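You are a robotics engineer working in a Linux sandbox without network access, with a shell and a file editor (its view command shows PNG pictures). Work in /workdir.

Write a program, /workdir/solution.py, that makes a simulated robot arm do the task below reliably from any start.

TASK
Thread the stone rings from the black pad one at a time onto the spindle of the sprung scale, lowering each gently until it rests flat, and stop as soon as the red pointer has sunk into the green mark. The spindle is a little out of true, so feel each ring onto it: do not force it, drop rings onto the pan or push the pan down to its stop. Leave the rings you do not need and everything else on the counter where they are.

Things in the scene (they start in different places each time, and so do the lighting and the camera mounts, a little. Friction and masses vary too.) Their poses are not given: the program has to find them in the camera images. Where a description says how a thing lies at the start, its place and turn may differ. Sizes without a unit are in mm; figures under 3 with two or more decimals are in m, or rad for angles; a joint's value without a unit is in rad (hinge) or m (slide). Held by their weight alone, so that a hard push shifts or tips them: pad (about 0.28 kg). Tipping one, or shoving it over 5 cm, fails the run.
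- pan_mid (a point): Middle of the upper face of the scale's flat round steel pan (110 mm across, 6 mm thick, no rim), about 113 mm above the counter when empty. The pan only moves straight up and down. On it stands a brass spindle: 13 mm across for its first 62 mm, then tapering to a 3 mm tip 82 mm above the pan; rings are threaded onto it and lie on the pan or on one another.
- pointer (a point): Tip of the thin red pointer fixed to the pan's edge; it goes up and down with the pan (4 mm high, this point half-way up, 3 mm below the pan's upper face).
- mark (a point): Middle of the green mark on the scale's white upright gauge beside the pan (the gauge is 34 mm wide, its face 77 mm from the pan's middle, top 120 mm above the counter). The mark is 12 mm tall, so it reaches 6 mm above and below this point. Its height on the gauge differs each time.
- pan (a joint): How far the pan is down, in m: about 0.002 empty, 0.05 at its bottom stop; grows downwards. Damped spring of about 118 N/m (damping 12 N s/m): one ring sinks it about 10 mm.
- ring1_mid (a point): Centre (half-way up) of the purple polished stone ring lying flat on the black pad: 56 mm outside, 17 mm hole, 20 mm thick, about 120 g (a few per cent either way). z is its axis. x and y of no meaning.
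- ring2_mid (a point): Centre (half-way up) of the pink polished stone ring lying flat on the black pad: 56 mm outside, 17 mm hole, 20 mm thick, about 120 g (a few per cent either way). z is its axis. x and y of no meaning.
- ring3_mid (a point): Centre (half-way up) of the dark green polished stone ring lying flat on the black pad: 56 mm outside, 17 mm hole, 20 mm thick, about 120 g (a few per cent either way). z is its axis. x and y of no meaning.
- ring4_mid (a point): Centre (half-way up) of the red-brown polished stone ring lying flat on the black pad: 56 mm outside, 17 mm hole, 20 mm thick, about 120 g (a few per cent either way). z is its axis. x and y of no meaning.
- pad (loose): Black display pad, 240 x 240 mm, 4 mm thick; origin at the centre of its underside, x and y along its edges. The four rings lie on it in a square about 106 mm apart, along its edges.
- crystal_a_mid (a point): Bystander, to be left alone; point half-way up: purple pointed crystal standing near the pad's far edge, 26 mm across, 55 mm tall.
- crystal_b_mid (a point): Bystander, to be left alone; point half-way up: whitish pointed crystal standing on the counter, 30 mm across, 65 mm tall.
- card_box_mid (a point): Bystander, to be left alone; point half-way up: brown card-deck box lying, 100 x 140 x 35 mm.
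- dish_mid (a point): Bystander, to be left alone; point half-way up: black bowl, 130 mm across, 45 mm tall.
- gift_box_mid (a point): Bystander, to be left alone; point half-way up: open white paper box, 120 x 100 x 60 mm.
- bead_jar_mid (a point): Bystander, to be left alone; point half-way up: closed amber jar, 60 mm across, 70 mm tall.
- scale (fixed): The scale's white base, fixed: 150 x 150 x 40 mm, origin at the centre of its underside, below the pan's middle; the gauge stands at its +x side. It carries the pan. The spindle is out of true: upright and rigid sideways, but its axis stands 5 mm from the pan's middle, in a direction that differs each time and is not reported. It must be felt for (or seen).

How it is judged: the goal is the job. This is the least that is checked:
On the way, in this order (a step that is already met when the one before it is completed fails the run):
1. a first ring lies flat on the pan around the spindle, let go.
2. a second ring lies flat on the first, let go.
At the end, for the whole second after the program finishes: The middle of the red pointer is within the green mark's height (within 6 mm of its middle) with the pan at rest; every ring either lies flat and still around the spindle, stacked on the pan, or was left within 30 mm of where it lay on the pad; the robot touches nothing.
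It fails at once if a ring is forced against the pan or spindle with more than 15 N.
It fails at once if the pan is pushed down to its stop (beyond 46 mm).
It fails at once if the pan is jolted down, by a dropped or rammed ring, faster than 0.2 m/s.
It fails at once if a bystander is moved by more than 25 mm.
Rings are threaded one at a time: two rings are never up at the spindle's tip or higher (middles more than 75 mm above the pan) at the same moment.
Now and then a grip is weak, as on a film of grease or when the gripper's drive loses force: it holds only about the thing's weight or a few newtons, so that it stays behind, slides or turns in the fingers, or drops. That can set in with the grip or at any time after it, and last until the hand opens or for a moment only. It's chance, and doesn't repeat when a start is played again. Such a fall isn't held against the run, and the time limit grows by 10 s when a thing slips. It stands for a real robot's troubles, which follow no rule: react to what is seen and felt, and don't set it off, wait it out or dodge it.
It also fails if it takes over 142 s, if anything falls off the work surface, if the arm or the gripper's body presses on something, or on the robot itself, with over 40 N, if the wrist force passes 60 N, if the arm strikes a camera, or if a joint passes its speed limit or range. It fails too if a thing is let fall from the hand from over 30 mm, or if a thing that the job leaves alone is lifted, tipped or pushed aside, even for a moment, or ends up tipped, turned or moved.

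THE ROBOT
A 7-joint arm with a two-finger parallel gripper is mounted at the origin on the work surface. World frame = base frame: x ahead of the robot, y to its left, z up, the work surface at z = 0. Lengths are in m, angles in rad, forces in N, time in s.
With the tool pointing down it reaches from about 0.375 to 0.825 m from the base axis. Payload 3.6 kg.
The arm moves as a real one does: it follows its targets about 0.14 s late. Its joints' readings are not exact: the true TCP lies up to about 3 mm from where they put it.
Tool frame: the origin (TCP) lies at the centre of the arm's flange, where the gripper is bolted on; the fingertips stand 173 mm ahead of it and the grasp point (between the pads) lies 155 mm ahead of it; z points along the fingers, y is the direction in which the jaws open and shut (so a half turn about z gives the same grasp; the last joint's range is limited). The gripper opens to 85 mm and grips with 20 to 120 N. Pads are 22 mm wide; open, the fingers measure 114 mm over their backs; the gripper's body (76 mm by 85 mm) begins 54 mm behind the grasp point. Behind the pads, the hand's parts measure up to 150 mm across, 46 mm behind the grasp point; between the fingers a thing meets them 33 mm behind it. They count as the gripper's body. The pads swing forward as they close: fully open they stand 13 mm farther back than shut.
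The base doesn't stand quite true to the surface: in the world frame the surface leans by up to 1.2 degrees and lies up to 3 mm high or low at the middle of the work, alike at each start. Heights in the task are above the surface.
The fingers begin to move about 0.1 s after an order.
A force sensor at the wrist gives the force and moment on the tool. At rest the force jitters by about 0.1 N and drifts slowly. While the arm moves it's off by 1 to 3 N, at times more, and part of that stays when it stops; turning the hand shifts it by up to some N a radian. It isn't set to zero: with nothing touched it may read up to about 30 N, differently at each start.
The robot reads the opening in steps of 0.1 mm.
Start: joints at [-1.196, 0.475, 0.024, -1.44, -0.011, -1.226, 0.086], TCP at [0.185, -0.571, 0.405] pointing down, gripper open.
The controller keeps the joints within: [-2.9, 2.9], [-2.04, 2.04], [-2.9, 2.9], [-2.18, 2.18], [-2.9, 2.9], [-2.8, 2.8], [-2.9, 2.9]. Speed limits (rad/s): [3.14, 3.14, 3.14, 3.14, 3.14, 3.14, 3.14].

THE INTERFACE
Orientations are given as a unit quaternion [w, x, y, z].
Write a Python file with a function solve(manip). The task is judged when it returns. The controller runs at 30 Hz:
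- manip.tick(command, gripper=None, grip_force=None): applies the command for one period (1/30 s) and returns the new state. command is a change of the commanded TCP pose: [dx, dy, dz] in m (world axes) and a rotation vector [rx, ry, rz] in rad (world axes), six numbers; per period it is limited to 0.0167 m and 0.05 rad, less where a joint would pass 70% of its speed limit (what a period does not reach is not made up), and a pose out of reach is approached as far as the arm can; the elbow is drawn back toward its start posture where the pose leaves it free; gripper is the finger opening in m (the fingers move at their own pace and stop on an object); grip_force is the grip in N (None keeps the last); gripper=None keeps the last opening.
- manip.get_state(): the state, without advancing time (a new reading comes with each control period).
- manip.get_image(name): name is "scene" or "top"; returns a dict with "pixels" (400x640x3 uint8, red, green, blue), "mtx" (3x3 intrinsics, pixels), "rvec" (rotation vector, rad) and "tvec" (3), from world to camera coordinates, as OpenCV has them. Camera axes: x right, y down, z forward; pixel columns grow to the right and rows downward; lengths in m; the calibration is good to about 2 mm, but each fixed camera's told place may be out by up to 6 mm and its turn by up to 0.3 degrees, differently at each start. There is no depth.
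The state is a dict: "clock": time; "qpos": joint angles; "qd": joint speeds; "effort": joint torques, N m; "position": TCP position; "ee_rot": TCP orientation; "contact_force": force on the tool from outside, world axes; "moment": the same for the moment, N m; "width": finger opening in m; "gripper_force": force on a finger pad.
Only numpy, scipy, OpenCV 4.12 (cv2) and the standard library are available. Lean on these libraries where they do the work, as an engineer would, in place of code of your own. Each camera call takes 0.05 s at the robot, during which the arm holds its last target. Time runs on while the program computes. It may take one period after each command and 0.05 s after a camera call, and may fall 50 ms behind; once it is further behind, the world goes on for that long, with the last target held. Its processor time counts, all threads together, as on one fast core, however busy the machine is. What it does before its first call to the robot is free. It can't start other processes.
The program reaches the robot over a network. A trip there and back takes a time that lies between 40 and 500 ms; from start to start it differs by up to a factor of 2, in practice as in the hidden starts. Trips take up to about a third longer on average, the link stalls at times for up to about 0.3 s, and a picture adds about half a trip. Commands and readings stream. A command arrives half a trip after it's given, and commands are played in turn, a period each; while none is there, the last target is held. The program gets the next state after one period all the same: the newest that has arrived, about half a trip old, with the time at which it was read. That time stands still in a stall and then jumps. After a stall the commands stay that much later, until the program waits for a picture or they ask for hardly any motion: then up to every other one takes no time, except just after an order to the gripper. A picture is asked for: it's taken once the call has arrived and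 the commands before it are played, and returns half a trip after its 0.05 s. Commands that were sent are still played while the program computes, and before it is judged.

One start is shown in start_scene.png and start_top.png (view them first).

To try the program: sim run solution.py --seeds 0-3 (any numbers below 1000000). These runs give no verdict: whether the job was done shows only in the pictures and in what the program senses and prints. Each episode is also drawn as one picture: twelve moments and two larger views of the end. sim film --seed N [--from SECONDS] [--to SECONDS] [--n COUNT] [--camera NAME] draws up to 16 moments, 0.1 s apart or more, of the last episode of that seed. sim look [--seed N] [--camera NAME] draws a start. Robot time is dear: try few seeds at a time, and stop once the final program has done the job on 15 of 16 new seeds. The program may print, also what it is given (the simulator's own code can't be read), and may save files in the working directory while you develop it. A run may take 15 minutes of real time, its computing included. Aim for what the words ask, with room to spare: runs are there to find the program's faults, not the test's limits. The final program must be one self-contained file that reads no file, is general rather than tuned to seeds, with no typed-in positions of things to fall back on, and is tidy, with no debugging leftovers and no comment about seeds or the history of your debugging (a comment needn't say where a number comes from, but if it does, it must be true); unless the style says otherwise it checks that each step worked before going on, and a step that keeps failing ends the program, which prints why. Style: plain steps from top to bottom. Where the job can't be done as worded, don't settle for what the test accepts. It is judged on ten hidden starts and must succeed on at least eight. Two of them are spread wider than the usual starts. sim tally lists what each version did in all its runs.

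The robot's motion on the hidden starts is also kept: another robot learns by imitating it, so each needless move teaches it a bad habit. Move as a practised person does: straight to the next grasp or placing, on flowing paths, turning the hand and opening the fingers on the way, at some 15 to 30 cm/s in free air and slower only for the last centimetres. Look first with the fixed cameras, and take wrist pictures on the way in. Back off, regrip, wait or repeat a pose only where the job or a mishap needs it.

View /workdir/start_scene.png

View /workdir/start_top.png

```bash
cd /workdir; ls -la; sim --help; which sim; python3 -V; nproc
```

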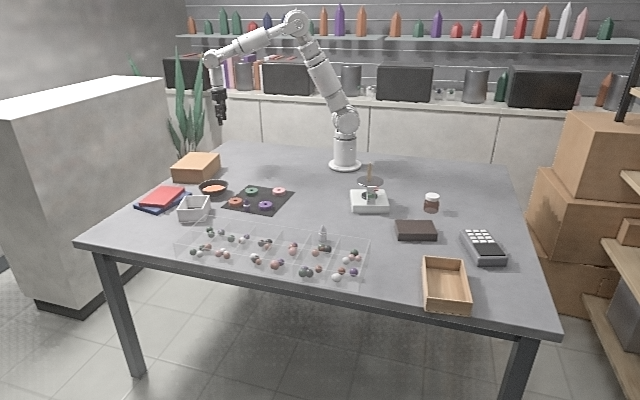

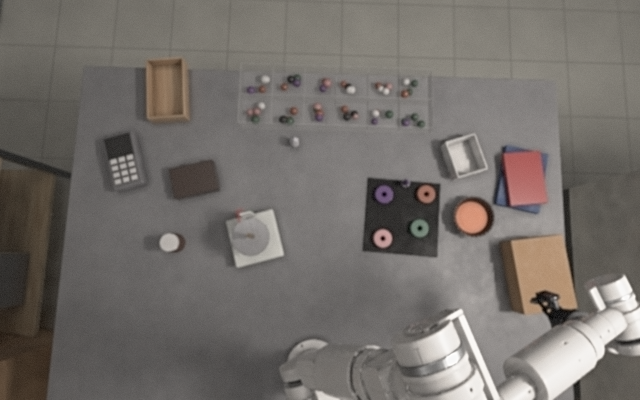

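```text
total 680
drwxr-xr-x  3 agent agent   4096 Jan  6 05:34 .
drwxr-xr-x 23 root  root    4096 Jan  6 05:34 ..
drwxr-xr-x  2 agent agent   4096 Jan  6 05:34 pics
-rw-r--r--  1 agent agent 355058 Jan  1  1970 start_scene.png
-rw-r--r--  1 agent agent 326276 Jan  1  1970 start_top.png
usage: sim [-h] {run,look,film,tally} ...

positional arguments:
  {run,look,film,tally}

options:
  -h, --help            show this help message and exit
/bin/sim
Python 3.13.15
4
```

```bash
cd /workdir; sim run --help; sim look --help; sim film --help; sim tally; ls pics; python3 -c "
import cv2
for n,box in (('scene',(200,140,460,250)),('top',(200,160,460,280))):
    im=cv2.imread(f'start_{n}.png'); print(im.shape)
    c=im[box[1]:box[3],box[0]:box[2]]
    cv2.imwrite(f'/tmp/{n}.png',cv2.resize(c,None,fx=6,fy=6,interpolation=cv2.INTER_CUBIC))
"
```

View /tmp/scene.png

View /tmp/top.png

```text
usage: sim run [-h] [--seeds SEEDS] [--film] program

positional arguments:
  program

options:
  -h, --help     show this help message and exit
  --seeds SEEDS
  --film
usage: sim look [-h] [--seed SEED] [--camera CAMERA]

options:
  -h, --help       show this help message and exit
  --seed SEED
  --camera CAMERA
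usage: sim film [-h] [--seed SEED] [--from START] [--to STOP] [--n N]
                [--camera CAMERA]

options:
  -h, --help       show this help message and exit
  --seed SEED
  --from START
  --to STOP
  --n N
  --camera CAMERA
no runs yet
(400, 640, 3)
(400, 640, 3)
```

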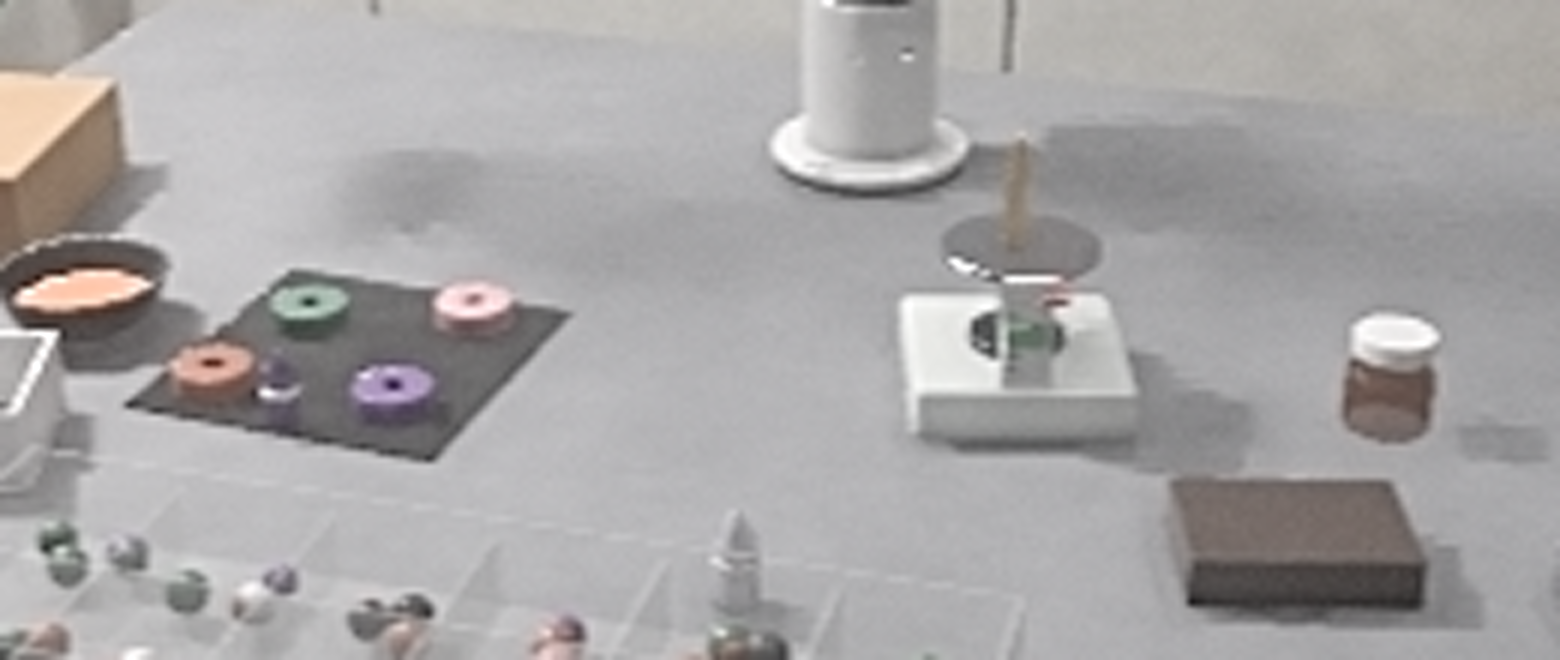

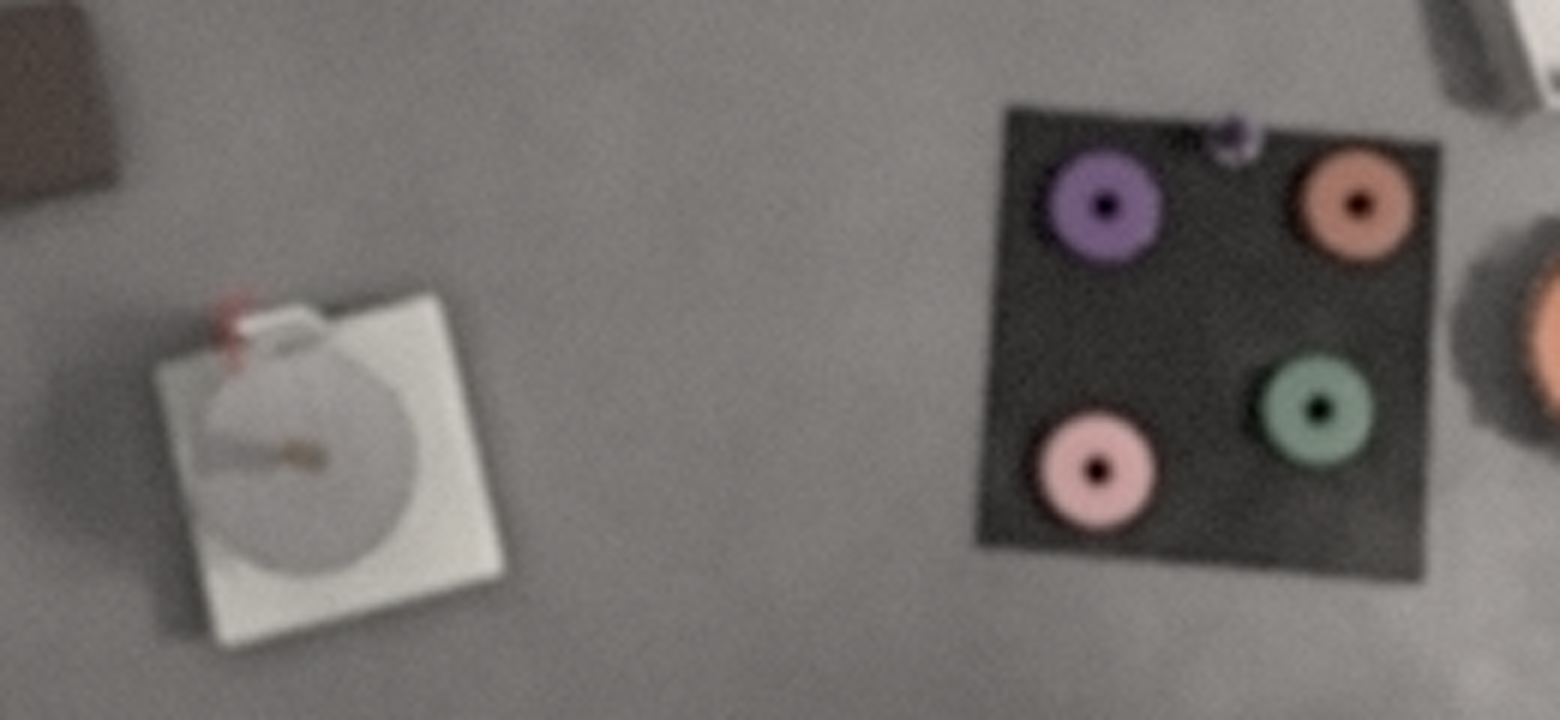

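```bash
cd /workdir; mkdir -p dev data; cat > dev/cap.py <<'E'
import numpy as np, pickle, time, os
def solve(manip):
    s=manip.get_state(); print(s)
    out={'state':s,'scene':[],'top':[]}
    for i in range(3):
        for n in ('scene','top'):
            im=manip.get_image(n); out[n].append(im)
            print(n, manip.get_state()['clock'])
    for n in ('scene','top'):
        print({k:v for k,v in out[n][0].items() if k!='pixels'})
    for i in range(10):
        s=manip.tick([0]*6); print(s['clock'],s['contact_force'],s['position'])
    k=len([f for f in os.listdir('data') if f.startswith('cap')])
    pickle.dump(out,open(f'data/cap_{time.time_ns()}.pkl','wb'))
E
time sim run dev/cap.py --seeds 0-1; ls data pics; sim look --seed 2
```

```text
seed 0: ran (4.86 s)
  peaks (forces smoothed over 0.04 s; joint_speed as a share of its limit): {'wrist_N': 0.14, 'joint_speed': 0.0}
  printed:
    {'clock': 0.0, 'qpos': array([-1.20010667,  0.47554995,  0.02644249, -1.4438071 , -0.00815868,
           -1.22404362,  0.08425055]), 'qd': array([-0.00051575, -0.00080438, -0.00017947, -0.00024894,  0.00059387,
            0.0013966 ,  0.00046336]), 'effort': array([ 1.80942131e-01, -4.84993147e+01, -2.35174288e+00,  1.36571644e+01,
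           -1.21428371e+00, -1.32517133e-02,  2.16058293e-02]), 'position': array([ 0.1844851 , -0.57031233,  0.40301876]), 'ee_rot': array([-2.32268289e-03,  8.08716956e-01, -5.88193242e-01,  4.47593739e-04]), 'contact_force': array([  6.08706841,  11.7998448 , -19.77115032]), 'moment': array([ 0.39405846, -0.01484507,  0.11130723]), 'gripper_force': 0.0, 'width': 0.085455}
    scene 0.3417
    top 0.875
    scene 1.3083
    top 1.8
    scene 2.2917
    top 2.8417
    {'mtx': array([[389.7144436 ,   0.        , 317.08389088],
           [  0.        , 389.7144436 , 192.59878732],
           [  0.        ,   0.        ,   1.        ]]), 'rvec': array([ 1.3220747 ,  1.7974205 , -1.12594815]), 'tvec': array([ 0.13442469, -0.13041911,  2.02640851])}
    {'mtx': array([[401.53991143,   0.        , 321.30159276],
           [  0.        , 401.53991143, 199.97090224],
           [  0.        ,   0.        ,   1.        ]]), 'rvec': array([ 2.14641616, -2.16056202,  0.16294187]), 'tvec': array([-0.00182075,  0.51714205,  1.22871047])}
    2.8583 [  6.20422932  11.89564977 -19.74911535] [ 0.18450672 -0.57029753  0.40305069]
    2.8917 [  6.2432978   11.54128313 -19.87047311] [ 0.18450339 -0.57029737  0.40305243]
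    2.925 [  6.47040542  11.71894622 -19.95176751] [ 0.18450759 -0.5702998   0.40304461]
    2.9833 [  6.31841426  11.83583438 -19.77379373] [ 0.18450782 -0.5703005   0.40304585]
    3.0167 [  6.15469387  11.56856785 -19.66199849] [ 0.18450492 -0.57029932  0.40304693]
    3.05 [  6.36565242  11.73940078 -19.92075463] [ 0.18450555 -0.57029837  0.40304625]
    3.1 [  6.30453791  11.91684568 -19.83150381] [ 0.18450814 -0.57029794  0.403047  ]
    3.1333 [  6.15381447  11.90221561 -20.02632055] [ 0.18450297 -0.57030043  0.40304873]
    3.1667 [  6.04558112  11.87816751 -20.08530932] [ 0.18450766 -0.57029827  0.40304646]
    3.1833 [  6.27229517  11.73392526 -20.01695678] [ 0.18450354 -0.57029982  0.40304753]
seed 1: ran (5.35 s)
  peaks (forces smoothed over 0.04 s; joint_speed as a share of its limit): {'wrist_N': 0.14, 'joint_speed': 0.0}
  printed:
    {'clock': 0.0, 'qpos': array([-1.20010241,  0.47555386,  0.02643654, -1.44381135, -0.00815747,
           -1.22403234,  0.08424212]), 'qd': array([-0.00035383, -0.00039318,  0.00193301,  0.00070893,  0.00073285,
            0.00055615,  0.00078057]), 'effort': array([ 1.84092304e-01, -4.84758745e+01, -2.34047429e+00,  1.36850674e+01,
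           -1.19340341e+00, -4.24900493e-03,  2.12388176e-02]), 'position': array([ 0.18448532, -0.57031289,  0.40301507]), 'ee_rot': array([-2.32125861e-03,  8.08719017e-01, -5.88190413e-01,  4.48528752e-04]), 'contact_force': array([  1.78495773, -11.17748174,  -5.09632517]), 'moment': array([ 0.02942973, -0.01253379,  0.02787785]), 'gripper_force': 0.0, 'width': 0.085455}
    scene 0.4083
    top 0.9333
    scene 1.4667
    top 2.05
    scene 2.725
    top 3.25
    {'mtx': array([[389.7144436 ,   0.        , 317.08389088],
           [  0.        , 389.7144436 , 192.59878732],
           [  0.        ,   0.        ,   1.        ]]), 'rvec': array([ 1.32810433,  1.76992255, -1.12586736]), 'tvec': array([ 0.11939248, -0.13580978,  2.01071025])}
    {'mtx': array([[401.53991143,   0.        , 321.30159276],
           [  0.        , 401.53991143, 199.97090224],
           [  0.        ,   0.        ,   1.        ]]), 'rvec': array([ 2.12568323, -2.16780945,  0.16639805]), 'tvec': array([0.02010338, 0.51296657, 1.24788297])}
    3.2833 [  1.82683249 -10.94371766  -5.07131407] [ 0.18450602 -0.57030169  0.40304418]
    3.3167 [  1.77123302 -10.89672594  -5.07456   ] [ 0.18450811 -0.57029815  0.40304471]
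    3.4083 [  1.92147579 -11.12940933  -4.99024052] [ 0.18450025 -0.57029961  0.40304548]
    3.4417 [  1.74594668 -11.02238145  -5.13683957] [ 0.18450374 -0.57029876  0.40304526]
    3.4667 [  1.91818125 -11.08832949  -5.03669473] [ 0.18450249 -0.57030003  0.40304666]
    3.5 [  1.85041102 -10.84504006  -5.1444425 ] [ 0.18450123 -0.57030259  0.40304666]
    3.5333 [  1.74292561 -11.00317186  -4.99253112] [ 0.1845093  -0.57029695  0.40304464]
    3.5667 [  1.75896698 -11.08718268  -5.26959777] [ 0.18450733 -0.57029774  0.4030485 ]
    3.6 [  1.83901191 -10.98097202  -5.26011653] [ 0.18450444 -0.57030091  0.40304846]
    3.6083 [  1.7135631  -10.92784404  -5.00696899] [ 0.18450554 -0.57029984  0.40304428]
seed 0 drawn, picture: /workdir/pics/film_2_0.png
seed 1 drawn, picture: /workdir/pics/film_2_1.png
2 run
data:
cap_1799213728749387544.pkl
cap_1799213729550912887.pkl

pics:
film_2_0.png
film_2_1.png
picture: /workdir/pics/look_1.png

real	0m14.356s
user	0m0.032s
sys	0m0.008s
```

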